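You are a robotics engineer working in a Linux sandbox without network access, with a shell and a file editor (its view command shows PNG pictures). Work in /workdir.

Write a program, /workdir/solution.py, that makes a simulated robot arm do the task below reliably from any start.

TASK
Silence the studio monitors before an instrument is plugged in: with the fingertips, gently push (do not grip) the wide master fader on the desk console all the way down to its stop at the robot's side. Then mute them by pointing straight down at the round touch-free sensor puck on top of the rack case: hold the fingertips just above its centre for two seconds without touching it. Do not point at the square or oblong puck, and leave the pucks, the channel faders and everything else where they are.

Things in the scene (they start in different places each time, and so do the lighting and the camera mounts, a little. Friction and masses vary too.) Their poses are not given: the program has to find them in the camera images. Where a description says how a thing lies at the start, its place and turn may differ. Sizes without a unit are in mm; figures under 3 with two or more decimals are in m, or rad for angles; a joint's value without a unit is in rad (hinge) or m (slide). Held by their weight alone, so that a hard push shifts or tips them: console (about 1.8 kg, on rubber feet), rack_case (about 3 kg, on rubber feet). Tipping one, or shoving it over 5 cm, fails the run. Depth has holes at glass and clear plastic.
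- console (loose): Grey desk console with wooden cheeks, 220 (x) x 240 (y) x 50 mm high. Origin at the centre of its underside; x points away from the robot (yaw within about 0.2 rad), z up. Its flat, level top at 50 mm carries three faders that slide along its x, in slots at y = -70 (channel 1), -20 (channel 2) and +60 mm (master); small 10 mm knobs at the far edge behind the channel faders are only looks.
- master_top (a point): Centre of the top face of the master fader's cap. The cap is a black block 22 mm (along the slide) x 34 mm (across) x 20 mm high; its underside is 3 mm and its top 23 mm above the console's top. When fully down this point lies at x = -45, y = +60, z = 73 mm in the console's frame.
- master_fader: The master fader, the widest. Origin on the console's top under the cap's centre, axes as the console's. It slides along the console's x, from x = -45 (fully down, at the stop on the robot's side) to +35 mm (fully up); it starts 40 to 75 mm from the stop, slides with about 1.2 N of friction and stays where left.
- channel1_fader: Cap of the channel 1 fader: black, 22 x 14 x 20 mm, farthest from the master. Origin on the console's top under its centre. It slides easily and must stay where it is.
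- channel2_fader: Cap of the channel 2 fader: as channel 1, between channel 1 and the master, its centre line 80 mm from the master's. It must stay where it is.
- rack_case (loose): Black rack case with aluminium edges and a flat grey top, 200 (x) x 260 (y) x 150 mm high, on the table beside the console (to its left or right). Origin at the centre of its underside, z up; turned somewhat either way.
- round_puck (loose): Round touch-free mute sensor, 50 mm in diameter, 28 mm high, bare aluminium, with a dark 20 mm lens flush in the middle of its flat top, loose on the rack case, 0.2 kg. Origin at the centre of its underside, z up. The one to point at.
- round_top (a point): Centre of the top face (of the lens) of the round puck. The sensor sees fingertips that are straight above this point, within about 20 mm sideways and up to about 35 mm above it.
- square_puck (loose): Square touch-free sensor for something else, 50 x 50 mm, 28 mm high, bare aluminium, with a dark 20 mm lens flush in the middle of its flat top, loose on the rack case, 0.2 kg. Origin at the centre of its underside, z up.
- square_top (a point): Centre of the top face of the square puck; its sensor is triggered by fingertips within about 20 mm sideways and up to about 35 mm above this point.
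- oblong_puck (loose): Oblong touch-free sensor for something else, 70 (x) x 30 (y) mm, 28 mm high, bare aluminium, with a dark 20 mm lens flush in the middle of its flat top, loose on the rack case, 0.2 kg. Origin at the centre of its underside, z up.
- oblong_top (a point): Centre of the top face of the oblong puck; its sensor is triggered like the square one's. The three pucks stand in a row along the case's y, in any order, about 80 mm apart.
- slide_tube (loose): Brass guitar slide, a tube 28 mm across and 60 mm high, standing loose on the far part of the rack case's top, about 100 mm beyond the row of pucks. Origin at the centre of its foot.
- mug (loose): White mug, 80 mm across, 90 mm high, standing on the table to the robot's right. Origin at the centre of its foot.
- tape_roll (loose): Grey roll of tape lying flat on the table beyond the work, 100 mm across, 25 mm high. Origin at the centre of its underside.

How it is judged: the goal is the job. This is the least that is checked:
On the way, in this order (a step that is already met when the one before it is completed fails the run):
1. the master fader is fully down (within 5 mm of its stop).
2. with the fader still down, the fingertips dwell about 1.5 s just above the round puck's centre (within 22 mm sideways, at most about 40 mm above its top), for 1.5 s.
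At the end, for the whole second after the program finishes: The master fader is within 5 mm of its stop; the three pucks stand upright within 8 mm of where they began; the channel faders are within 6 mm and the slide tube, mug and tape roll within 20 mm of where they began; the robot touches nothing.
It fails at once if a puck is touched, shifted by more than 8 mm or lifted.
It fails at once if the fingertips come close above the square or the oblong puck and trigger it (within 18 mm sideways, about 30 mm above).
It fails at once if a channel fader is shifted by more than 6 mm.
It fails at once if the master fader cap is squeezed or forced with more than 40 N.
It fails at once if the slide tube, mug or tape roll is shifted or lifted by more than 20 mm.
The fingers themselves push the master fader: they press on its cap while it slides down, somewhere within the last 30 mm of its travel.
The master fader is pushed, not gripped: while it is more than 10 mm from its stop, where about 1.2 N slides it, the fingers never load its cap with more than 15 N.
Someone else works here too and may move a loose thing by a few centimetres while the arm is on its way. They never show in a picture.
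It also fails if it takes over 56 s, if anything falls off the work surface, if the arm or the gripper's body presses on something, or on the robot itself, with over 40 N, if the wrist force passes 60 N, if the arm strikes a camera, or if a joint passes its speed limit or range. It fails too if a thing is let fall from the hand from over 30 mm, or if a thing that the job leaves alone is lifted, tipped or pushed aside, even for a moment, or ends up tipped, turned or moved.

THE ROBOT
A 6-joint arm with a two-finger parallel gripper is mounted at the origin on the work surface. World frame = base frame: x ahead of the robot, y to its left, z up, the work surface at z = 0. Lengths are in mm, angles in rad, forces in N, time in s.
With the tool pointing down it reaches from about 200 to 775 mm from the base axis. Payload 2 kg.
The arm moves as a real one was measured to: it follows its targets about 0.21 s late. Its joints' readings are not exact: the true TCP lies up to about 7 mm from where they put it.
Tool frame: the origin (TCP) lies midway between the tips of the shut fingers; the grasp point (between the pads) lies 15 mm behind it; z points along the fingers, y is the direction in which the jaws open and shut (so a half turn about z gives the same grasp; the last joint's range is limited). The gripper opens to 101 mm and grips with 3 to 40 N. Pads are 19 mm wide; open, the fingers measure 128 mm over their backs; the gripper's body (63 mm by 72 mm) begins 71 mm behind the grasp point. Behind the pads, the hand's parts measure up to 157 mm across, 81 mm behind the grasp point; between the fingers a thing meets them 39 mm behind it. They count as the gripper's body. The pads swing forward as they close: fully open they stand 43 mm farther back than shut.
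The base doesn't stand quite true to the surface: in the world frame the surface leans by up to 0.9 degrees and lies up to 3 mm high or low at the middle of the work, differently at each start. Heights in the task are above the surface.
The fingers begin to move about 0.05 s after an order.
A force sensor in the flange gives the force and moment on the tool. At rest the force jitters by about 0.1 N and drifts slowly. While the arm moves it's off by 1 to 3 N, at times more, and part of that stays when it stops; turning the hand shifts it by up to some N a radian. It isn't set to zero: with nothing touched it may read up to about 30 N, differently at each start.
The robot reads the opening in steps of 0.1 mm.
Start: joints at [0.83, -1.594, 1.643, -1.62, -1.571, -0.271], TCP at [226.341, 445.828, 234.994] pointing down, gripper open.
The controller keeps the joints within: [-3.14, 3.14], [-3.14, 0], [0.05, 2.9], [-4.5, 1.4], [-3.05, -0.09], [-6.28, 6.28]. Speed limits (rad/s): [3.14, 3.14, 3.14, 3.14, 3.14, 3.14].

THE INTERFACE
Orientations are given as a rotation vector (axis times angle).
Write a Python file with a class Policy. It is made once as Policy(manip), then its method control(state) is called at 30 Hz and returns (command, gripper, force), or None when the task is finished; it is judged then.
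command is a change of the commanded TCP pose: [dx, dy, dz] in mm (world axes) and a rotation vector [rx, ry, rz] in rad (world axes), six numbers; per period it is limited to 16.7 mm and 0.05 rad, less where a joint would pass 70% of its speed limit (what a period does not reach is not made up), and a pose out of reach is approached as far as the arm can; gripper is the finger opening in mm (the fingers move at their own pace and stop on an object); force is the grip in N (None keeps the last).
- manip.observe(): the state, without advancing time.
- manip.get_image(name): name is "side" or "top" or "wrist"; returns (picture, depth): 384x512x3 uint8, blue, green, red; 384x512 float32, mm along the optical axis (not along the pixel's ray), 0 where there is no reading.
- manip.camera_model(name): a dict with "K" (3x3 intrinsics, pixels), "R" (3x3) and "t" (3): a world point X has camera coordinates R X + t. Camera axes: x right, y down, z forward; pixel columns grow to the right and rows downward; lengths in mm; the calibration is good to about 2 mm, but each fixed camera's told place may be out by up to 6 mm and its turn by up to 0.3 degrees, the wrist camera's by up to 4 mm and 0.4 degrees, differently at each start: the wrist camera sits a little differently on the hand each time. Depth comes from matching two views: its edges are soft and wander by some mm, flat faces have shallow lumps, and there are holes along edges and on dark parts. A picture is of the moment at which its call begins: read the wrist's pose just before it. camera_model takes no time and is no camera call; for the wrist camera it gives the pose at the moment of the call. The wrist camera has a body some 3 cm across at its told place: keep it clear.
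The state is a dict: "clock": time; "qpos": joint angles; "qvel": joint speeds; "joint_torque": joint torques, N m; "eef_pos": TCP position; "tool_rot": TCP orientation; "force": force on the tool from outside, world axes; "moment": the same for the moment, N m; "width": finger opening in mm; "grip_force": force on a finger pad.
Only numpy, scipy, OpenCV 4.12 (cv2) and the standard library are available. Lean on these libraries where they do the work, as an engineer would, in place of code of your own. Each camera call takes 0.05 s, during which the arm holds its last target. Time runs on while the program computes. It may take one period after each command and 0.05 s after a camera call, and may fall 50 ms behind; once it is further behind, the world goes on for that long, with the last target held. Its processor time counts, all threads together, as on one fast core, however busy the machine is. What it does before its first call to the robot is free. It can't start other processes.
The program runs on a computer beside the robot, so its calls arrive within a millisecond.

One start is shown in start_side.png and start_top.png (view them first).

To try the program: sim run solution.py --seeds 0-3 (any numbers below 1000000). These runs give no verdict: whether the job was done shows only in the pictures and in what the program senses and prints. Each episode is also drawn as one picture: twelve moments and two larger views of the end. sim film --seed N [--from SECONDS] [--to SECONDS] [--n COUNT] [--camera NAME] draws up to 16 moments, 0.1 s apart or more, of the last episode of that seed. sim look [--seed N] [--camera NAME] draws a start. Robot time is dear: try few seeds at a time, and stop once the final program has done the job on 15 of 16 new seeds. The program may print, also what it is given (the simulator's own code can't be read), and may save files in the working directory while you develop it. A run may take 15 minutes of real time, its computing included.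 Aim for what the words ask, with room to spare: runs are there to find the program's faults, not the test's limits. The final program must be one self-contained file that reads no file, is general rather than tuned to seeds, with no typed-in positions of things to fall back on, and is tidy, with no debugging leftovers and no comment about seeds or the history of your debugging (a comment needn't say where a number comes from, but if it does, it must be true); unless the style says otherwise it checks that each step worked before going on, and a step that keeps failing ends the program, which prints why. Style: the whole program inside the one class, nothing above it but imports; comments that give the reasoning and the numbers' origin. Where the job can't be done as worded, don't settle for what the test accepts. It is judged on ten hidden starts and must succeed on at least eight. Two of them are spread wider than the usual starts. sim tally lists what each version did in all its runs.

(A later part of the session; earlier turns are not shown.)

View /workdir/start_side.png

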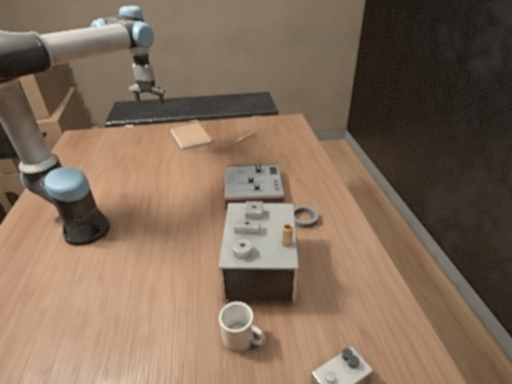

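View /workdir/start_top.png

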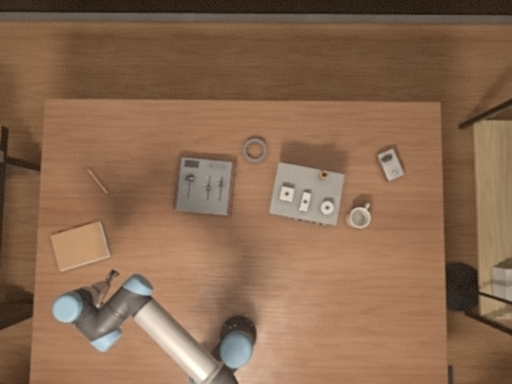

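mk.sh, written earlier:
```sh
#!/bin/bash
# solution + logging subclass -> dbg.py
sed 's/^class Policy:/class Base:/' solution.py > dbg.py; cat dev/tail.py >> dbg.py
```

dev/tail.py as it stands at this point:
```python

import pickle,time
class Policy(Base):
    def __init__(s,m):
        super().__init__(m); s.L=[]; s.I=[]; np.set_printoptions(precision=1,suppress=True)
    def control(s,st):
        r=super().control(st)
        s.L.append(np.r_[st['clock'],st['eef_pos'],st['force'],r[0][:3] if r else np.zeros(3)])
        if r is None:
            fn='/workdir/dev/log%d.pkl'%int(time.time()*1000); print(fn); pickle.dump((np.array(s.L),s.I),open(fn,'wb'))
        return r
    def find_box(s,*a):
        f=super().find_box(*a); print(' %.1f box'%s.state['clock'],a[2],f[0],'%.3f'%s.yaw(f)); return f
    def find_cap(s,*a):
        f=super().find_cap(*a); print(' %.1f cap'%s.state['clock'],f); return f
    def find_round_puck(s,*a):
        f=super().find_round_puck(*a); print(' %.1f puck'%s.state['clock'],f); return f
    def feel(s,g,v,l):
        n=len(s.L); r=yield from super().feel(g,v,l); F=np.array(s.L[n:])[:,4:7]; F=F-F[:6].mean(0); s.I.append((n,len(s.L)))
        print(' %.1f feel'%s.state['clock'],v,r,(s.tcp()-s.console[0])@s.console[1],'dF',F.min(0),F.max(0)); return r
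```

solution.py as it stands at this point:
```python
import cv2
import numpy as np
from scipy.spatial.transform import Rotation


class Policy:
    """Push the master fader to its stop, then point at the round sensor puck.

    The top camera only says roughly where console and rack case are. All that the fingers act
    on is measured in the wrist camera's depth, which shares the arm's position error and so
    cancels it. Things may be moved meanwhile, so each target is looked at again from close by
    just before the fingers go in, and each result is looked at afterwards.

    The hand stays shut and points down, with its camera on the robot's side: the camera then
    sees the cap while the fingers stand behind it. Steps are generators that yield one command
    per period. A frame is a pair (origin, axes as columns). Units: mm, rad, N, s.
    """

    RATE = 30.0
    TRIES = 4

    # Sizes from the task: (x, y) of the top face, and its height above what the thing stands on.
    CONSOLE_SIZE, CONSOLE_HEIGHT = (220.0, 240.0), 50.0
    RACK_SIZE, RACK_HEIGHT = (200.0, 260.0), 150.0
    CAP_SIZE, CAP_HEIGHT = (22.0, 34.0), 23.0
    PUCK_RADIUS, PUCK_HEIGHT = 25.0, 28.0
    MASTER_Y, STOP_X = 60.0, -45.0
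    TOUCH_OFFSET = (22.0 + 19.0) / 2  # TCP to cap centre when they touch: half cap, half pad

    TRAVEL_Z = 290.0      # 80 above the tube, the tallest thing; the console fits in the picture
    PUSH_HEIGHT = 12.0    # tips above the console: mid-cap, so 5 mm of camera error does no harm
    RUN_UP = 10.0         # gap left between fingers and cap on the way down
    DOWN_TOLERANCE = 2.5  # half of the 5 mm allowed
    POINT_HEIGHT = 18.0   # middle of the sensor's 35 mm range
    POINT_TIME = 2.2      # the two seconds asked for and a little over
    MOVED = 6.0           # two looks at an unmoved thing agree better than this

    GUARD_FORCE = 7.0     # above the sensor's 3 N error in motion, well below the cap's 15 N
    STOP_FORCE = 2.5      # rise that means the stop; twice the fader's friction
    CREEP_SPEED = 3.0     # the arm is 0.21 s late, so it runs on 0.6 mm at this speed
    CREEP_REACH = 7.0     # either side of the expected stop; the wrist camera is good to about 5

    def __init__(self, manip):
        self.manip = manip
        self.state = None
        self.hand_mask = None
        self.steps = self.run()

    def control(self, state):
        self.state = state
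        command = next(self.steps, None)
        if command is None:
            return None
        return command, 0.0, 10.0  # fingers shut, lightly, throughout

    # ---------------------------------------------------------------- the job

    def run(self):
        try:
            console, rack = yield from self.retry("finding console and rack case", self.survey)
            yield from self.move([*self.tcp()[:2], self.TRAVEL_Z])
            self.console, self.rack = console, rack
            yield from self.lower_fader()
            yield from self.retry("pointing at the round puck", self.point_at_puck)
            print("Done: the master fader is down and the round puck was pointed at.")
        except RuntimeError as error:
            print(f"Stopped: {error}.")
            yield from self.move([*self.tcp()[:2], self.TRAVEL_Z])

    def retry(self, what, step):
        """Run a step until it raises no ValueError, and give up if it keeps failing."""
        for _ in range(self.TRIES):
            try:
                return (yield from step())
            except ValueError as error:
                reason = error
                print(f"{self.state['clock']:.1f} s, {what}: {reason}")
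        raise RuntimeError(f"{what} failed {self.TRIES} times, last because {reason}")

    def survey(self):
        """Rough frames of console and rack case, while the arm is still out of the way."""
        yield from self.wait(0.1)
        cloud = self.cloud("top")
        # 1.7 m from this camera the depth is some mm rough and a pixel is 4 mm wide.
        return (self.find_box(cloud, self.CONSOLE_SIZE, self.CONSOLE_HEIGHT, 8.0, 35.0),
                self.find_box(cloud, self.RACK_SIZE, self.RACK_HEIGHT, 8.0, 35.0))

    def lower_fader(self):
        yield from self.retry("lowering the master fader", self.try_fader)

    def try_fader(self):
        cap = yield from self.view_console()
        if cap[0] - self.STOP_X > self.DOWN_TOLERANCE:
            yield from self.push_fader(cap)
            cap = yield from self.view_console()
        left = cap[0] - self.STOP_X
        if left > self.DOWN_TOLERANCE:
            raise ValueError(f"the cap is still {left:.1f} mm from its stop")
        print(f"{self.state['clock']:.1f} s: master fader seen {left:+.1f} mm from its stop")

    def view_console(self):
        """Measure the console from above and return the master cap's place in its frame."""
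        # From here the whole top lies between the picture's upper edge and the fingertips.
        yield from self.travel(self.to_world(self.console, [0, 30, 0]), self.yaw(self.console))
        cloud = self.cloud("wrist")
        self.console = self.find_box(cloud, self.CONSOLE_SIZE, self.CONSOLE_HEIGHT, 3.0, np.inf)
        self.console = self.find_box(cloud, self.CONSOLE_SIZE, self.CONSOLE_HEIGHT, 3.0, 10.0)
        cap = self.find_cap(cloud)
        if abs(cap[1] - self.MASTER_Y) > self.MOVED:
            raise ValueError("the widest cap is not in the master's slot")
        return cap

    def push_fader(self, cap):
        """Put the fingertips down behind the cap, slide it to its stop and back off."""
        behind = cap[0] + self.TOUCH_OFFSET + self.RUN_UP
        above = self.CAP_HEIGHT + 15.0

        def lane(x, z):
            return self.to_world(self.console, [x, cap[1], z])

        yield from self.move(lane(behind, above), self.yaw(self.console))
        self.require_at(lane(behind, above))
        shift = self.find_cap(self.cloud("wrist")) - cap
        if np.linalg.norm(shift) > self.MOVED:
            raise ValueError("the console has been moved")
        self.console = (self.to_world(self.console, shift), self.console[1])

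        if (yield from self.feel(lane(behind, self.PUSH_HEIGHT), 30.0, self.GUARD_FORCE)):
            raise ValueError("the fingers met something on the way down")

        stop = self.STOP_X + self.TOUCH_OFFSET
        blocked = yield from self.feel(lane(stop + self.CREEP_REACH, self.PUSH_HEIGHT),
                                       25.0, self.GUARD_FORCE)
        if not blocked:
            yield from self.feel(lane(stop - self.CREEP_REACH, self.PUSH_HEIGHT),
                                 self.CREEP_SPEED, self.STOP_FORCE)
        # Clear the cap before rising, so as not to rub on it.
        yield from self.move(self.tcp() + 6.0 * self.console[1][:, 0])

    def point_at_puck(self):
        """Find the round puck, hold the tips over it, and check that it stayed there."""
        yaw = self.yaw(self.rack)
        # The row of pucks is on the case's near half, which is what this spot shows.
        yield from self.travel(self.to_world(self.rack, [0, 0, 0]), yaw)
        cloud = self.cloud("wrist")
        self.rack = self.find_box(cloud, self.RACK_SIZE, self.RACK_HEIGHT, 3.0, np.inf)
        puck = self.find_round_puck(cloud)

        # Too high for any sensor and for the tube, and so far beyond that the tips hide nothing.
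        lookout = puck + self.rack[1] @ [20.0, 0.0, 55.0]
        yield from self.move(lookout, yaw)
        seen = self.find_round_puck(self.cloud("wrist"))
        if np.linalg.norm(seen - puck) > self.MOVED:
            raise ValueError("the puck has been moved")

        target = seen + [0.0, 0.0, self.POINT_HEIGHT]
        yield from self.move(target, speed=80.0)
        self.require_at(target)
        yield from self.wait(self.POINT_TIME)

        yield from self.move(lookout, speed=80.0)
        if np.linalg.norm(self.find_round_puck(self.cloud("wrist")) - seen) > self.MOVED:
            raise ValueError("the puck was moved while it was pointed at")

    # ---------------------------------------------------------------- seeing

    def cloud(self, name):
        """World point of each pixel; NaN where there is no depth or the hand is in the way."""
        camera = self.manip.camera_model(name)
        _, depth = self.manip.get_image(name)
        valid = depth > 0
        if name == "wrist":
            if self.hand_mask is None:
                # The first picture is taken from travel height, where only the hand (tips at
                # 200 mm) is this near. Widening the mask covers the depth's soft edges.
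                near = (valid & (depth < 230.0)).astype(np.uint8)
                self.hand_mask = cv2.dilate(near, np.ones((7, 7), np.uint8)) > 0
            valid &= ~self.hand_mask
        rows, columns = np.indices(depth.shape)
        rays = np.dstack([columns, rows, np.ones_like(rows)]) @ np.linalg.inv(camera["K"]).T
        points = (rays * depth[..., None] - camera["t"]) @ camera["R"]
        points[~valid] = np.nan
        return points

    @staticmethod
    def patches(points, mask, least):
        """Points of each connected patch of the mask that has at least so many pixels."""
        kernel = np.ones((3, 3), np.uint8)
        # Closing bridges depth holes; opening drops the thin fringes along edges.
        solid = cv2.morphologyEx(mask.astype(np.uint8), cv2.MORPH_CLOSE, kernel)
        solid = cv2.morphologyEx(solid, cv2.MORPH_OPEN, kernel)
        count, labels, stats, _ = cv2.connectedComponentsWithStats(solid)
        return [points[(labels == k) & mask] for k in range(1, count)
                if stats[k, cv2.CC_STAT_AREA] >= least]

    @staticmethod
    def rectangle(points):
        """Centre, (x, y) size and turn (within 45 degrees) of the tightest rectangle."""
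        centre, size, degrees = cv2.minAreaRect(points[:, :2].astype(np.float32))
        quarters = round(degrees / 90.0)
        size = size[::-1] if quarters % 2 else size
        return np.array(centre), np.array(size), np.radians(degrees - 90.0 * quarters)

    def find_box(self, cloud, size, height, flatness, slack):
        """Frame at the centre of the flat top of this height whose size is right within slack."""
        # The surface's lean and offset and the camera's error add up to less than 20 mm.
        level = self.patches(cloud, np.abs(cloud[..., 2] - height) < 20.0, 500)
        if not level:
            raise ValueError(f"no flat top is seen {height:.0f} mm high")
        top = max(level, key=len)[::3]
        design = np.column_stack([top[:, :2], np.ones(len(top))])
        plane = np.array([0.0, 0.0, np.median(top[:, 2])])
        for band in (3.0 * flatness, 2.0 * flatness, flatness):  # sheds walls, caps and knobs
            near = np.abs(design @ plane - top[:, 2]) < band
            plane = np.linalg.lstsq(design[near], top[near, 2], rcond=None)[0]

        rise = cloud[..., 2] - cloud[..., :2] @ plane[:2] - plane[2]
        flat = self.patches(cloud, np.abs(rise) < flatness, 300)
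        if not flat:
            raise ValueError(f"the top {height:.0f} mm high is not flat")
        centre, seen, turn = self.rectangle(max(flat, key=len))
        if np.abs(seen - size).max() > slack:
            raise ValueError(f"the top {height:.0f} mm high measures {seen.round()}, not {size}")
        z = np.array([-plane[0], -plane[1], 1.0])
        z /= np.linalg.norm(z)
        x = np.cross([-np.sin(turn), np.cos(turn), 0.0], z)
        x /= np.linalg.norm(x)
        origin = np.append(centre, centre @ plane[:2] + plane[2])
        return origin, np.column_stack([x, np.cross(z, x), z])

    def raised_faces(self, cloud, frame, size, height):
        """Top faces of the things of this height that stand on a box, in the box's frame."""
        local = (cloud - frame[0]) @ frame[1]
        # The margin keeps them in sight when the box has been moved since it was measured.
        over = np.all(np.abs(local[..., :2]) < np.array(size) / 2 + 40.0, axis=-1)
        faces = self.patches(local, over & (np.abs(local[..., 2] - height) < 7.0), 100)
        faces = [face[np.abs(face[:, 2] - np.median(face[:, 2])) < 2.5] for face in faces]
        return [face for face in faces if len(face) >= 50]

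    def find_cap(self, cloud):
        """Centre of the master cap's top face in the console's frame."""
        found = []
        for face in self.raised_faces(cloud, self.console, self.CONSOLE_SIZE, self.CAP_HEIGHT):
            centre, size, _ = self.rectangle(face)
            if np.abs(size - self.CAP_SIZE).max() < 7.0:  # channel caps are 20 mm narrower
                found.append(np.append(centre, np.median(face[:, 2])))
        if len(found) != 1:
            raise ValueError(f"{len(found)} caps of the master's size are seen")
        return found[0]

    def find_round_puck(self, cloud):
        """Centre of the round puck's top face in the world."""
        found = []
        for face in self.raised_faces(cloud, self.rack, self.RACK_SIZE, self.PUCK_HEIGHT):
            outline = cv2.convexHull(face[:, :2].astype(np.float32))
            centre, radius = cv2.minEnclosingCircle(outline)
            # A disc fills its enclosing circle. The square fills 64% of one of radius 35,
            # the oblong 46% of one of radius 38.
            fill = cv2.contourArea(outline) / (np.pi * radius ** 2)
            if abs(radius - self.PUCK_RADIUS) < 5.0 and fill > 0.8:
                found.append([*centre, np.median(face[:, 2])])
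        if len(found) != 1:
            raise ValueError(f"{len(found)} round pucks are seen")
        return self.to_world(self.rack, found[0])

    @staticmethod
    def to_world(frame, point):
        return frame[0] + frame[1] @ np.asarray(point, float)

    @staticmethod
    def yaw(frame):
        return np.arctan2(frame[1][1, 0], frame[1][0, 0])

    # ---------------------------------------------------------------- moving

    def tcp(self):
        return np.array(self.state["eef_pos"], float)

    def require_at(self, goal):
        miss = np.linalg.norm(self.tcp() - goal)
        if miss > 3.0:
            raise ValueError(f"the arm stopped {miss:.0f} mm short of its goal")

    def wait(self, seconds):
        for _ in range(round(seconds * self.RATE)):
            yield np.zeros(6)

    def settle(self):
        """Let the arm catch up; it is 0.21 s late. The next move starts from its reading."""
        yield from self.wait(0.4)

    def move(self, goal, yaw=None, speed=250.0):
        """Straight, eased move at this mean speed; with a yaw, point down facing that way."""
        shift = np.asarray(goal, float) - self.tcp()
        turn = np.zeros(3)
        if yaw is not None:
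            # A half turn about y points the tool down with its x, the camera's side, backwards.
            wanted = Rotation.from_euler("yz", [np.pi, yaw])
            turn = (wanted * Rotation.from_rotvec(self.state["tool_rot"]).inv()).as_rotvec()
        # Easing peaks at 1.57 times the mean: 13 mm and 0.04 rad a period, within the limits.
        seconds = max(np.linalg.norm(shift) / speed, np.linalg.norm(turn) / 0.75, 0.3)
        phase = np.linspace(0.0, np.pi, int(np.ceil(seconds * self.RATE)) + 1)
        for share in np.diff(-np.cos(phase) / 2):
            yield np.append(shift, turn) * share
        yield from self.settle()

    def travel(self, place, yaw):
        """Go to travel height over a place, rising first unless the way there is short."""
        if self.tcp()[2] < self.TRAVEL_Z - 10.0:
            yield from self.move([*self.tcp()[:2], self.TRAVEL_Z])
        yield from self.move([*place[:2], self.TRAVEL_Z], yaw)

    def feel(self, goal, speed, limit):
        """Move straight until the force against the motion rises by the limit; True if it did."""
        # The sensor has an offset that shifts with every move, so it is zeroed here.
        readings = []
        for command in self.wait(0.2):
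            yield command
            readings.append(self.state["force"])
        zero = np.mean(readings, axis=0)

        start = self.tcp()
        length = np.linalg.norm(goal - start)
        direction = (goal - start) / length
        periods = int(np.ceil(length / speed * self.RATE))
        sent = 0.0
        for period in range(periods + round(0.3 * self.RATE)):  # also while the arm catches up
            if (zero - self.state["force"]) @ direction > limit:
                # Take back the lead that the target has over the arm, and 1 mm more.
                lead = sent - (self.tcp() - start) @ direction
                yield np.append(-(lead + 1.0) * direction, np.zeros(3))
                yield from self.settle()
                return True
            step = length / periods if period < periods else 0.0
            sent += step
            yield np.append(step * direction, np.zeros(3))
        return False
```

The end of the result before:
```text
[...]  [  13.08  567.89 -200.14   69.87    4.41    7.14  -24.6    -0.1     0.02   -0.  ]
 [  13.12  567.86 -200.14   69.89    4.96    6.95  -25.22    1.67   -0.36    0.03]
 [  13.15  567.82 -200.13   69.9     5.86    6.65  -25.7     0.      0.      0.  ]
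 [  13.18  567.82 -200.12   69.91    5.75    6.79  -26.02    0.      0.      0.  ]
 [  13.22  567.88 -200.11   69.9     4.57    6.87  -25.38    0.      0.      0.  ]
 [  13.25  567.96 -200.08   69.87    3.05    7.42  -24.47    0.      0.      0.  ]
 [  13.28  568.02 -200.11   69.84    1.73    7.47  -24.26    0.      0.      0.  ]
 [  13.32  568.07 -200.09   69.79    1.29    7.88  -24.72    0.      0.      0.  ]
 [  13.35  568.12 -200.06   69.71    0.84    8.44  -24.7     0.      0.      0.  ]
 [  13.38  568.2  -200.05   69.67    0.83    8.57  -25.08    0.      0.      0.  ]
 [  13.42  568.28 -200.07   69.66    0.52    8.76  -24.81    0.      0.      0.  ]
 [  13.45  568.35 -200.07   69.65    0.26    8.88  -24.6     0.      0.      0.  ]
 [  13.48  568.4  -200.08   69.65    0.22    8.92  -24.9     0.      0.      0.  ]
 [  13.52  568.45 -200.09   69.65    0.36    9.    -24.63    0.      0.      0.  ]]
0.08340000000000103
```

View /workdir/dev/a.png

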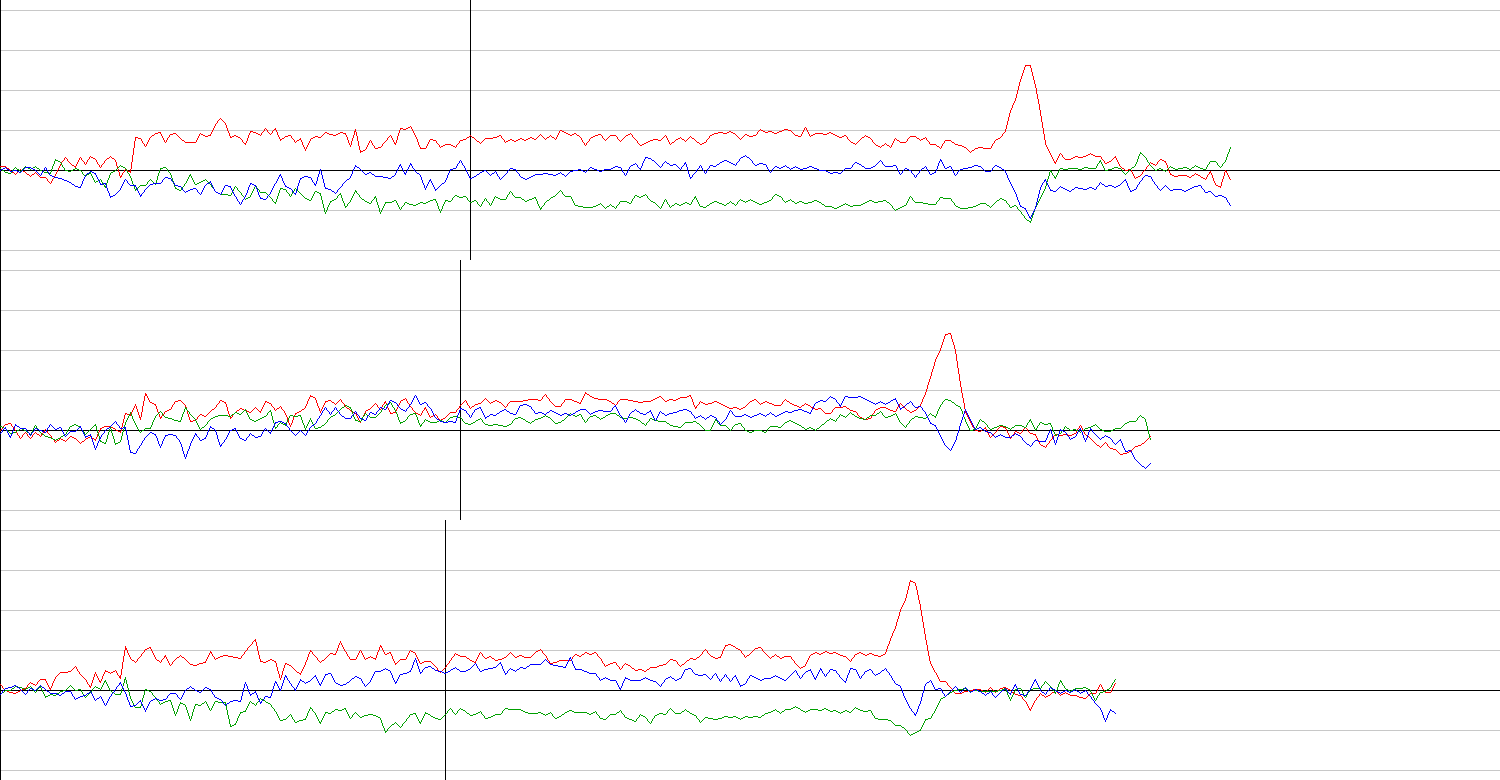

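```bash
cd /workdir; python3 - <<'E'
s=open('solution.py').read()
def rep(a,b):
    global s
    assert s.count(a)==1,a
    s=s.replace(a,b)
rep('''    RATE = 30.0
    TRIES = 4
''','''    class StepFailed(Exception):
        """A check did not pass; the step may be tried again."""

    class GaveUp(Exception):
        """A step kept failing; the program ends."""

    RATE = 30.0
    TRIES = 4
''')
s=s.replace('raise ValueError','raise self.StepFailed').replace('except ValueError','except self.StepFailed').replace('raise RuntimeError','raise self.GaveUp').replace('except RuntimeError','except self.GaveUp')
rep('until it raises no ValueError, and','until its checks pass, and')
rep('''        self.hand_mask = None
        self.steps''','''        self.hand_mask = None
        self.console = self.rack = None  # latest frames, at the centres of their tops
        self.steps''')
rep('''            console, rack = yield from self.retry("finding console and rack case", self.survey)
            yield from self.move([*self.tcp()[:2], self.TRAVEL_Z])
            self.console, self.rack = console, rack
            yield from self.lower_fader()
''','''            yield from self.retry("finding console and rack case", self.survey)
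            yield from self.retry("lowering the master fader", self.lower_fader)
''')
rep('''            print(f"Stopped: {error}.")
            yield from self.move([*self.tcp()[:2], self.TRAVEL_Z])''','''            print(f"Stopped: {error}.")
            yield from self.rise()''')
rep('''        return (self.find_box(cloud, self.CONSOLE_SIZE, self.CONSOLE_HEIGHT, 8.0, 35.0),
                self.find_box(cloud, self.RACK_SIZE, self.RACK_HEIGHT, 8.0, 35.0))

    def lower_fader(self):
        yield from self.retry("lowering the master fader", self.try_fader)

    def try_fader(self):
''','''        self.console, size = self.find_box(cloud, self.CONSOLE_HEIGHT, flatness=8.0)
        self.require_size("console", size, self.CONSOLE_SIZE, slack=40.0)
        self.rack, size = self.find_box(cloud, self.RACK_HEIGHT, flatness=8.0)
        self.require_size("rack case", size, self.RACK_SIZE, slack=40.0)

    def lower_fader(self):
        """Push the master fader if it is up, and see from above that it is down."""
''')
rep('''        # From here the whole top lies between the picture's upper edge and the fingertips.
        yield from self.travel(self.to_world(self.console, [0, 30, 0]), self.yaw(self.console))
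        cloud = self.cloud("wrist")
        self.console = self.find_box(cloud, self.CONSOLE_SIZE, self.CONSOLE_HEIGHT, 3.0, np.inf)
        self.console = self.find_box(cloud, self.CONSOLE_SIZE, self.CONSOLE_HEIGHT, 3.0, 10.0)
''','''        # From here the picture holds all four edges of the top with some centimetres to spare.
        yield from self.travel(self.to_world(self.console, [-15, 30, 0]), self.yaw(self.console))
        cloud = self.cloud("wrist")
        # The frame is kept even if the top is cut off: the next try is then better centred.
        self.console, size = self.find_box(cloud, self.CONSOLE_HEIGHT, flatness=3.0)
        self.require_size("console", size, self.CONSOLE_SIZE, slack=7.0)
''')
rep('''        above = self.CAP_HEIGHT + 15.0
''','''        above = self.CAP_HEIGHT + 15.0  # clears the caps wherever they may have been moved to
''')
rep('''        stop = self.STOP_X + self.TOUCH_OFFSET
''','''        # Slide most of the way, then creep: the stop must be felt before the console shifts.
        stop = self.STOP_X + self.TOUCH_OFFSET
''')
rep('''        blocked = yield from self.feel(lane(stop + self.CREEP_REACH, self.PUSH_HEIGHT),
                                       25.0, self.GUARD_FORCE)''','''        blocked = yield from self.feel(lane(stop + self.CREEP_REACH, self.PUSH_HEIGHT),
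                                       self.SLIDE_SPEED, self.GUARD_FORCE)''')
rep('''        if (yield from self.feel(lane(behind, self.PUSH_HEIGHT), 30.0, self.GUARD_FORCE)):
''','''        blocked = yield from self.feel(lane(behind, self.PUSH_HEIGHT),
                                       self.SLIDE_SPEED, self.GUARD_FORCE)
        if blocked:
''')
rep('''    GUARD_FORCE = 7.0     # above the sensor's 3 N error in motion, well below the cap's 15 N
''','''    GUARD_FORCE = 6.0     # above friction plus the sensor's 3 N error in motion; cap's limit is 15
''')
rep('''    CREEP_SPEED = 3.0     # the arm is 0.21 s late, so it runs on 0.6 mm at this speed
''','''    SLIDE_SPEED = 22.0    # gentle, yet the longest slide takes under 4 s
    CREEP_SPEED = 3.0     # the arm is late and runs on; measured peak at the stop is about 5 N
''')
rep('''        # The row of pucks is on the case's near half, which is what this spot shows.
        yield from self.travel(self.to_world(self.rack, [0, 0, 0]), yaw)
        cloud = self.cloud("wrist")
        self.rack = self.find_box(cloud, self.RACK_SIZE, self.RACK_HEIGHT, 3.0, np.inf)
''','''        # The pucks stand on the case's near half, which is in plain view from over its centre.
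        yield from self.travel(self.rack[0], yaw)
        cloud = self.cloud("wrist")
        self.rack, _ = self.find_box(cloud, self.RACK_HEIGHT, flatness=3.0)
''')
rep("(depth < 230.0)","(depth < 215.0)")
rep("# 200 mm) is this near","# 195 mm) is this near")
rep('''    def find_box(self, cloud, size, height, flatness, slack):
        """Frame at the centre of the flat top of this height whose size is right within slack."""
        # The surface's lean and offset and the camera's error add up to less than 20 mm.
        level = self.patches(cloud, np.abs(cloud[..., 2] - height) < 20.0, 500)
''','''    def find_box(self, cloud, height, flatness):
        """Frame at the centre of the largest flat top of this height, and the top's size."""
        # Furniture beyond the arm's 775 mm reach is no candidate.
        within = np.hypot(cloud[..., 0], cloud[..., 1]) < 1000.0
        # Heights count from the table as this camera sees it, which removes most of the
        # camera's and the base's errors; 20 mm covers the lean that is left.
        table = np.median(cloud[within & (np.abs(cloud[..., 2]) < 30.0), 2])
        level = self.patches(cloud, within & (np.abs(cloud[..., 2] - table - height) < 20.0), 500)
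''')
rep("self.patches(cloud, np.abs(rise) < flatness, 300)","self.patches(cloud, within & (np.abs(rise) < flatness), 300)")
rep('''        centre, seen, turn = self.rectangle(max(flat, key=len))
        if np.abs(seen - size).max() > slack:
            raise self.StepFailed(f"the top {height:.0f} mm high measures {seen.round()}, not {size}")
''','''        centre, size, turn = self.rectangle(max(flat, key=len))
''')
rep('''        return origin, np.column_stack([x, np.cross(z, x), z])
''','''        return (origin, np.column_stack([x, np.cross(z, x), z])), size

    def require_size(self, name, seen, size, slack):
        if np.abs(seen - size).max() > slack:
            raise self.StepFailed(f"the {name} measures {seen.round()}, not {size}")
''')
rep('''        faces = [face[np''','''        # The band also catches the upper part of the side walls; keep only the top itself.
        faces = [face[np''')
rep('''    def travel(self, place, yaw):
        """Go to travel height over a place, rising first unless the way there is short."""
        if self.tcp()[2] < self.TRAVEL_Z - 10.0:
            yield from self.move([*self.tcp()[:2], self.TRAVEL_Z])
''','''    def rise(self):
        if self.tcp()[2] < self.TRAVEL_Z - 10.0:
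            yield from self.move([*self.tcp()[:2], self.TRAVEL_Z])

    def travel(self, place, yaw):
        """Go straight up to travel height, then across until over the place."""
        yield from self.rise()
''')
open('solution.py','w').write(s)
t=open('dev/tail.py').read()
t=t.replace("""def find_box(s,*a):
        f=super().find_box(*a); print(' %.1f box'%s.state['clock'],a[2],f[0],'%.3f'%s.yaw(f)); return f""","""def find_box(s,*a,**k):
        f=super().find_box(*a,**k); print(' %.1f box'%s.state['clock'],a[1],f[0][0],'%.3f'%s.yaw(f[0]),f[1]); return f""")
open('dev/tail.py','w').write(t)
E
rm dev/log*; dev/mk.sh; sim run dbg.py --seeds 10-17 | grep -v drawn
```

```text
seed 10: ran (25.22 s)
  peaks (forces smoothed over 0.04 s; joint_speed as a share of its limit): {'wrist_N': 5.09, 'joint_speed': 0.6}
  printed:
     0.1 box 50.0 [ 539.6 -308.5   45.6] -0.132 [222.7 235.1]
     0.1 box 150.0 [520.1 106.8 149.9] 0.110 [196.6 253.5]
     4.4 box 50.0 [ 542.3 -317.4   55. ] -0.148 [217.3 237.6]
     4.4 cap [ 3.8 60.2 22.4]
     5.7 cap [ 4.  61.3 22.4]
     7.5 feel 22.0 False [34.3 60.2 12.3] dF [-0.3 -0.7 -0.6] [1.1 0.6 0.8]
     10.3 feel 22.0 False [-16.9  60.   12.1] dF [-0.4 -1.9 -2.2] [2.3 0.9 0.4]
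     14.2 feel 3.0 True [-25.7  60.4  11.9] dF [-1.1 -1.3 -1.7] [3.8 1.1 0.8]
     16.9 box 50.0 [ 542.  -317.2   54.9] -0.149 [216.9 238.5]
     16.9 cap [-45.3  59.8  22.9]
    16.9 s: master fader seen -0.3 mm from its stop
     19.0 box 150.0 [524.9 101.6 156.8] 0.132 [198.6 258.6]
     19.0 puck [557.5 120.4 184.8]
     19.8 puck [557.6 120.5 184.6]
     23.9 puck [558.  120.5 184.5]
    Done: the master fader is down and the round puck was pointed at.
    /workdir/dev/log1799225040054.pkl
seed 11: ran (25.68 s)
  peaks (forces smoothed over 0.04 s; joint_speed as a share of its limit): {'wrist_N': 5.53, 'joint_speed': 0.66}
  printed:
     0.1 box 50.0 [ 476.8 -218.5   49.8] -0.182 [219.4 234.3]
     0.1 box 150.0 [484.1 222.1 146.3] -0.150 [193.5 254.9]
     4.0 box 50.0 [ 487.4 -218.9   51.9] -0.192 [216.5 237.3]
     4.0 cap [10.2 59.1 22.7]
     5.3 cap [10.3 59.1 22. ]
     7.1 feel 22.0 False [40.7 59.1 12.3] dF [-0.4 -1.  -1. ] [1.  1.2 0.5]
     10.2 feel 22.0 False [-16.8  59.   12.1] dF [-0.4 -1.8 -1.6] [2.5 0.2 1.4]
     14.4 feel 3.0 True [-26.3  59.1  11.9] dF [-1.9 -1.1 -3.8] [3.7 1.1 0.3]
     17.1 box 50.0 [ 487.4 -218.5   51.8] -0.196 [216.6 238.1]
     17.1 cap [-45.2  59.8  22.9]
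    17.1 s: master fader seen -0.2 mm from its stop
     19.2 box 150.0 [499.5 224.9 149.7] -0.154 [198.5 258.5]
     19.2 puck [448.6 320.5 177. ]
     20.1 puck [448.1 321.1 176.6]
     24.3 puck [448.2 320.4 176.6]
    Done: the master fader is down and the round puck was pointed at.
    /workdir/dev/log1799225039143.pkl
seed 12: ran (23.22 s)
  peaks (forces smoothed over 0.04 s; joint_speed as a share of its limit): {'wrist_N': 5.03, 'joint_speed': 0.46}
  printed:
     0.1 box 50.0 [471.  266.6  45.9] -0.141 [216.1 240.9]
     0.1 box 150.0 [ 448.  -114.9  147.5] -0.163 [194.9 251.9]
     3.8 box 50.0 [466.9 262.2  54.3] -0.137 [217.3 237.5]
     3.8 cap [-0.1 60.4 23.1]
     5.1 cap [-0.7 61.3 22.7]
     6.9 feel 22.0 False [30.5 60.4 12.3] dF [-0.5 -0.7 -0.8] [0.9 0.5 0.9]
     9.6 feel 22.0 False [-16.8  60.4  12.1] dF [-0.9 -1.8 -1.6] [1.7 0.2 1. ]
     12.1 feel 3.0 True [-21.4  60.4  11.9] dF [-1.5 -0.7 -1.9] [3.8 1.2 0.5]
     14.8 box 50.0 [467.1 261.9  54.3] -0.140 [218.8 237.7]
     14.8 cap [-45.9  59.7  22.8]
    14.8 s: master fader seen -0.9 mm from its stop
     16.9 box 150.0 [ 447.7 -122.8  156.7] -0.161 [200.1 259.5]
     16.9 puck [ 410.9 -118.9  184.1]
     17.7 puck [ 410.8 -119.   184.3]
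     21.9 puck [ 410.9 -118.6  184.2]
    Done: the master fader is down and the round puck was pointed at.
    /workdir/dev/log1799225036768.pkl
seed 13: ran (24.42 s)
  peaks (forces smoothed over 0.04 s; joint_speed as a share of its limit): {'wrist_N': 4.38, 'joint_speed': 0.49}
  printed:
     0.1 box 50.0 [588.5 227.6  51.5] -0.127 [219.  246.7]
     0.1 box 150.0 [ 632.3 -197.2  149.6] -0.191 [197.2 252.5]
     3.8 box 50.0 [584.4 228.1  57. ] -0.106 [218.2 238.9]
     3.8 cap [13.9 60.6 23. ]
     5.1 cap [14.3 60.  23.2]
     6.8 feel 22.0 False [44.4 60.6 12.3] dF [-0.4 -0.5 -0.8] [1.1 1.  1.2]
     10.2 feel 22.0 False [-16.9  60.4  12. ] dF [-0.3 -1.1 -1. ] [2.7 0.9 0.8]
     13.1 feel 3.0 True [-22.6  60.6  11.9] dF [-1.4 -1.1 -1.9] [3.3 1.1 0.6]
     15.8 box 50.0 [584.5 228.3  57. ] -0.105 [216.9 239. ]
     15.8 cap [-44.8  59.2  22.9]
    15.8 s: master fader seen +0.2 mm from its stop
     18.1 box 150.0 [ 629.1 -198.8  155.3] -0.206 [199.1 259.6]
     18.1 puck [ 615.  -277.1  183.2]
     18.9 puck [ 615.7 -277.3  183.5]
     23.1 puck [ 615.3 -277.3  183.5]
    Done: the master fader is down and the round puck was pointed at.
    /workdir/dev/log1799225038050.pkl
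seed 14: ran (26.25 s)
  peaks (forces smoothed over 0.04 s; joint_speed as a share of its limit): {'wrist_N': 4.04, 'joint_speed': 0.45}
  printed:
     0.1 box 50.0 [483.6 293.6  50.6] 0.151 [214.2 238. ]
     0.1 box 150.0 [ 486.  -137.9  154.9] 0.088 [192.8 254.8]
     4.2 box 50.0 [489.7 289.   52.9] 0.137 [217.1 238.3]
     4.2 cap [26.8 60.7 22.4]
     5.5 cap [27.7 60.6 22.6]
     7.2 feel 22.0 False [57.3 60.7 12.3] dF [-0.9 -0.4 -0.3] [0.6 1.2 1.1]
     11.2 feel 22.0 False [-16.8  60.6  12.1] dF [-0.5 -0.7 -1.8] [2.1 1.5 1.3]
     14.9 feel 3.0 True [-25.   60.7  11.9] dF [-0.9 -0.4 -2.1] [3.4 0.9 0.9]
     17.6 box 50.0 [490.3 288.   52.8] 0.134 [217.5 238.9]
     17.6 cap [-45.1  60.2  22.6]
    17.6 s: master fader seen -0.1 mm from its stop
     19.9 box 150.0 [ 491.4 -142.5  155.1] 0.078 [199.  259.6]
     19.9 puck [521.8 -69.6 182.5]
     20.8 puck [521.8 -67.6 182.9]
     24.9 puck [521.4 -68.7 182.9]
    Done: the master fader is down and the round puck was pointed at.
    /workdir/dev/log1799225059504.pkl
seed 15: ran (24.52 s)
  peaks (forces smoothed over 0.04 s; joint_speed as a share of its limit): {'wrist_N': 4.77, 'joint_speed': 0.53}
  printed:
     0.1 box 50.0 [ 651.9 -289.9   42.5] -0.188 [221.  239.2]
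     0.1 box 150.0 [653.1  95.4 148.9] -0.058 [197.6 252.1]
     4.5 box 50.0 [ 655.7 -301.8   53.7] -0.189 [217.2 237.5]
     4.5 cap [ 7.3 60.  22.6]
     5.8 cap [ 6.4 61.  22. ]
     7.6 feel 22.0 False [37.8 60.  12.3] dF [-0.4 -0.4 -0.2] [1.  1.  0.9]
     10.7 feel 22.0 False [-16.8  59.9  12.2] dF [-0.2 -1.5 -1.1] [2.2 0.3 1.5]
     13.6 feel 3.0 True [-22.8  60.1  11.9] dF [-1.3 -1.4 -1.4] [3.8 1.1 1. ]
     16.3 box 50.0 [ 655.3 -302.1   53.6] -0.188 [216.7 237.8]
     16.3 cap [-44.5  59.4  22.9]
    16.3 s: master fader seen +0.5 mm from its stop
     18.2 box 150.0 [658.   85.2 157.5] -0.071 [199.  258.4]
     18.2 puck [669.8  96.6 185.8]
     19.0 puck [669.4  96.9 185.4]
     23.2 puck [669.5  96.4 185.4]
    Done: the master fader is down and the round puck was pointed at.
    /workdir/dev/log1799225059513.pkl
seed 16: ran (24.68 s)
  peaks (forces smoothed over 0.04 s; joint_speed as a share of its limit): {'wrist_N': 4.08, 'joint_speed': 0.49}
  printed:
     0.1 box 50.0 [609.6 210.7  47.3] -0.072 [213.1 238. ]
     0.1 box 150.0 [ 593.8 -187.4  151.9] 0.144 [198.5 254.9]
     3.9 box 50.0 [616.9 215.7  59.6] -0.071 [217.8 236.9]
     3.9 cap [-0.5 59.7 22.4]
     5.2 cap [-0.7 60.1 21.7]
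     7.0 feel 22.0 False [30.  59.7 12.3] dF [-0.9 -1.  -1.1] [0.5 0.4 0.3]
     9.6 feel 22.0 False [-16.8  59.6  12.1] dF [-0.4 -0.8 -1.7] [2.4 0.6 0.9]
     13.4 feel 3.0 True [-25.3  59.7  11.9] dF [-0.7 -0.2 -1.9] [3.7 0.9 0.7]
     16.1 box 50.0 [616.7 216.   59.5] -0.075 [216.7 238.6]
     16.1 cap [-44.8  59.4  22.9]
    16.1 s: master fader seen +0.2 mm from its stop
     18.3 box 150.0 [ 601.4 -184.3  161.7] 0.132 [198.6 258.3]
     18.3 puck [ 620.4 -248.   190.3]
     19.1 puck [ 620.4 -248.8  189.9]
     23.3 puck [ 620.3 -248.8  189.9]
    Done: the master fader is down and the round puck was pointed at.
    /workdir/dev/log1799225060884.pkl
seed 17: ran (23.85 s)
  peaks (forces smoothed over 0.04 s; joint_speed as a share of its limit): {'wrist_N': 5.11, 'joint_speed': 0.66}
  printed:
     0.1 box 50.0 [ 470.1 -123.7   45.4] -0.066 [219.4 237.9]
     0.1 box 150.0 [436.2 305.3 151.9] 0.043 [191.8 254.9]
     3.9 box 50.0 [ 477.9 -132.3   57. ] -0.061 [218.  237.3]
     3.9 cap [17.7 59.6 22.6]
     5.2 cap [18.  59.7 22.2]
     7.0 feel 22.0 False [48.2 59.6 12.3] dF [-0.3 -0.6 -0.5] [1.1 1.2 1.1]
     10.5 feel 22.0 False [-16.9  59.4  12.1] dF [-0.4 -2.  -0.8] [2.2 0.6 2. ]
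     12.8 feel 3.0 True [-20.7  59.6  11.9] dF [-1.7 -0.3 -2.3] [3.7 2.  0.5]
     15.4 box 50.0 [ 477.4 -132.2   57. ] -0.064 [217.6 238.3]
     15.4 cap [-45.   60.1  22.8]
    15.4 s: master fader seen +0.0 mm from its stop
     17.5 box 150.0 [444.6 299.6 162. ] 0.035 [199.4 259. ]
     17.5 puck [416.9 216.4 188.3]
     18.4 puck [417.  215.3 188.7]
     22.5 puck [417.2 215.5 188.7]
    Done: the master fader is down and the round puck was pointed at.
    /workdir/dev/log1799225061337.pkl
8 run
```

```bash
cd /workdir; python3 - <<'E'
s=open('solution.py').read()
def rep(a,b):
    global s
    assert s.count(a)==1,a
    s=s.replace(a,b)
rep("CREEP_REACH = 7.0     # either side of the expected stop; the wrist camera is good to about 5","CREEP_REACH = 9.0     # either side of the expected stop; the wrist camera is good to about 5")
rep("RUN_UP = 10.0         # gap left between fingers and cap on the way down","RUN_UP = 14.0         # gap between fingers and cap on the way down; keeps the cap in sight")
rep('''        shift = self.find_cap(self.cloud("wrist")) - cap
        if np.linalg.norm(shift) > self.MOVED:
            raise self.StepFailed("the console has been moved")
        self.console = (self.to_world(self.console, shift), self.console[1])
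''','''        self.confirm_cap(cap)
''')
rep('''on the way down")

''','''on the way down")
        self.confirm_cap(cap)

''')
rep('''    def point_at_puck(self):''','''    def confirm_cap(self, cap):
        """Check that the cap is where it was, and trim the console's frame to this closer look."""
        shift = self.find_cap(self.cloud("wrist")) - cap
        if np.linalg.norm(shift) > self.MOVED:
            raise self.StepFailed("the console has been moved")
        self.console = (self.to_world(self.console, shift), self.console[1])

    def point_at_puck(self):''')
rep("speed=250.0","speed=200.0")
rep("13 mm and 0.04","10 mm and 0.04")
open('solution.py','w').write(s)
E
dev/mk.sh; sed 's/^class Policy(Base)/class Log(Base)/' dbg.py > fault.py; cat >> fault.py <<'E'

class Policy(Log):
    # Earlier looks are displaced, as if the things had been moved afterwards; first push is cut short.
    n=0; cut=False
    def cloud(s,name):
        c=super().cloud(name); s.n+=1
        if name=='top': c[...,:2]+=[40,-30]
        if s.n==2: c[...,:2]+=[-25,25]
        return c
    k=0
    def find_round_puck(s,c):
        s.k+=1; p=super().find_round_puck(c)
        return p+[0,25,0] if s.k==1 else p+[10,0,0] if s.k==5 else p
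    def feel(s,g,v,l):
        if v==s.CREEP_SPEED and not s.cut:
            s.cut=True; return True
        return (yield from super().feel(g,v,l))
E
sim run fault.py --seeds 20-21 | grep -v drawn
```

```text
seed 20: ran (47.78 s)
  peaks (forces smoothed over 0.04 s; joint_speed as a share of its limit): {'wrist_N': 4.11, 'joint_speed': 0.53}
  printed:
     0.1 box 50.0 [660.   56.2  58.8] 0.001 [215.1 237.3]
     0.1 box 150.0 [ 641.7 -341.   163.1] 0.185 [198.9 252.3]
     4.0 box 50.0 [602.3 116.6  56.4] -0.003 [218.  238.3]
     4.0 cap [19.  59.7 22.8]
     5.6 cap [42.7 36.2 21.9]
    5.6 s, lowering the master fader: the console has been moved
     7.8 box 50.0 [626.8  92.   57.1] 0.007 [217.5 237.9]
     7.8 cap [20.1 60.5 23. ]
     9.4 cap [18.7 60.8 21.8]
     11.2 feel 22.0 False [54.6 60.4 12.4] dF [-0.9 -0.7 -0.9] [0.3 0.6 0.2]
     11.2 cap [20.2 60.7 22.9]
     14.9 feel 22.0 False [-14.8  60.4  12.2] dF [-0.1 -0.6 -1.5] [2.7 1.2 1.2]
     17.8 box 50.0 [627.1  91.6  56.8] 0.001 [216.9 237.2]
     17.8 cap [-37.7  60.4  23. ]
    17.8 s, lowering the master fader: the cap is still 7.3 mm from its stop
     18.6 box 50.0 [627.2  91.4  56.8] 0.001 [216.2 237.7]
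     18.6 cap [-37.5  60.1  22.7]
     20.0 cap [-39.1  61.5  22.5]
     21.8 feel 22.0 False [-3.  60.1 12.3] dF [-0.8 -1.  -1. ] [0.8 0.8 0.4]
     21.8 cap [-37.3  60.   22.7]
     22.9 feel 22.0 False [-15.1  60.1  12. ] dF [-0.1 -0.7 -0.9] [1.4 0.4 0.5]
     26.4 feel 3.0 True [-22.4  60.1  12. ] dF [-1.  -0.6 -2.1] [4.  0.6 0.5]
     29.3 box 50.0 [627.9  91.5  56.8] 0.002 [217.5 237.6]
     29.3 cap [-45.6  60.   22.6]
    29.3 s: master fader seen -0.6 mm from its stop
     32.1 box 150.0 [ 609.4 -307.2  159.7] 0.188 [189.  258.6]
     32.1 puck [ 567.6 -400.9  188.3]
     33.0 puck [ 566.8 -401.1  188.7]
    33.0 s, pointing at the round puck: the puck has been moved
     34.5 box 150.0 [ 604.9 -308.   160.1] 0.189 [198.6 258.9]
     34.5 puck [ 566.9 -400.8  188.8]
     35.5 puck [ 567.  -401.5  188.6]
     39.6 puck [ 567.  -401.3  188.6]
    39.6 s, pointing at the round puck: the puck was moved while it was pointed at
     41.3 box 150.0 [ 604.6 -308.2  160.1] 0.187 [199.  259.1]
     41.3 puck [ 567.3 -400.7  188.9]
     42.2 puck [ 567.  -401.2  188.6]
     46.4 puck [ 567.3 -401.3  188.6]
    Done: the master fader is down and the round puck was pointed at.
    /workdir/dev/log1799225120859.pkl
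seed 21: ran (39.42 s)
  peaks (forces smoothed over 0.04 s; joint_speed as a share of its limit): {'wrist_N': 5.21, 'joint_speed': 0.49}
  printed:
     0.1 box 50.0 [ 589.5 -151.3   56.5] -0.174 [217.4 241.6]
     0.1 box 150.0 [589.3 286.9 156.1] -0.171 [197.1 254. ]
     4.6 box 50.0 [ 525.2 -106.6   59.1] -0.174 [201. 238.]
    4.6 s, lowering the master fader: the console measures [201. 238.], not (220.0, 240.0)
     5.4 box 50.0 [ 542.8 -130.1   59.4] -0.172 [217.7 238.4]
     5.4 cap [13.5 60.  22.6]
     7.0 cap [14.  59.9 21.8]
     8.7 feel 22.0 False [48.  60.  12.3] dF [-0.8 -0.5 -0.5] [0.7 0.8 0.8]
     8.7 cap [13.7 59.9 22.5]
     12.2 feel 22.0 False [-14.8  59.9  12.2] dF [-0.2 -1.  -1.5] [2.4 1.4 1.5]
     15.1 box 50.0 [ 542.9 -130.    59.3] -0.168 [217.9 236.9]
     15.1 cap [-37.4  59.9  22.7]
    15.1 s, lowering the master fader: the cap is still 7.6 mm from its stop
     15.8 box 50.0 [ 543.1 -130.2   59.4] -0.167 [218.  237.4]
     15.8 cap [-38.   60.6  22.7]
     17.3 cap [-37.8  59.8  22.1]
     19.1 feel 22.0 False [-3.5 60.7 12.3] dF [-0.7 -0.7 -0.1] [0.8 0.9 0.9]
     19.1 cap [-38.1  60.5  22.6]
     20.2 feel 22.0 False [-15.   60.6  12. ] dF [-0.2 -0.8 -1.3] [1.7 0.3 0.7]
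     23.3 feel 3.0 True [-21.3  60.6  12. ] dF [-1.3 -0.5 -2.1] [3.7 0.5 0.7]
     26.2 box 50.0 [ 542.  -129.8   59.3] -0.168 [216.9 237.6]
     26.2 cap [-44.5  59.8  22.6]
    26.2 s: master fader seen +0.5 mm from its stop
     28.6 box 150.0 [557.7 308.8 156.1] -0.168 [170.8 259.6]
     28.6 puck [588.8 283.9 183.9]
     29.4 puck [588.8 283.6 183.7]
    29.4 s, pointing at the round puck: the puck has been moved
     30.8 box 150.0 [544.6 311.  156.2] -0.160 [199.2 258.6]
     30.8 puck [588.1 284.  183.9]
     31.7 puck [588.9 283.4 183.8]
     35.8 puck [588.7 283.4 183.8]
    35.8 s, pointing at the round puck: the puck was moved while it was pointed at
     37.3 box 150.0 [544.5 310.9 156.3] -0.159 [198.4 258.4]
    37.3 s, pointing at the round puck: 0 round pucks are seen
     38.1 box 150.0 [544.1 310.9 156.3] -0.157 [197.7 259.2]
    38.1 s, pointing at the round puck: 0 round pucks are seen
    Stopped: pointing at the round puck failed 4 times, last because 0 round pucks are seen.
    /workdir/dev/log1799225118094.pkl
2 run
```

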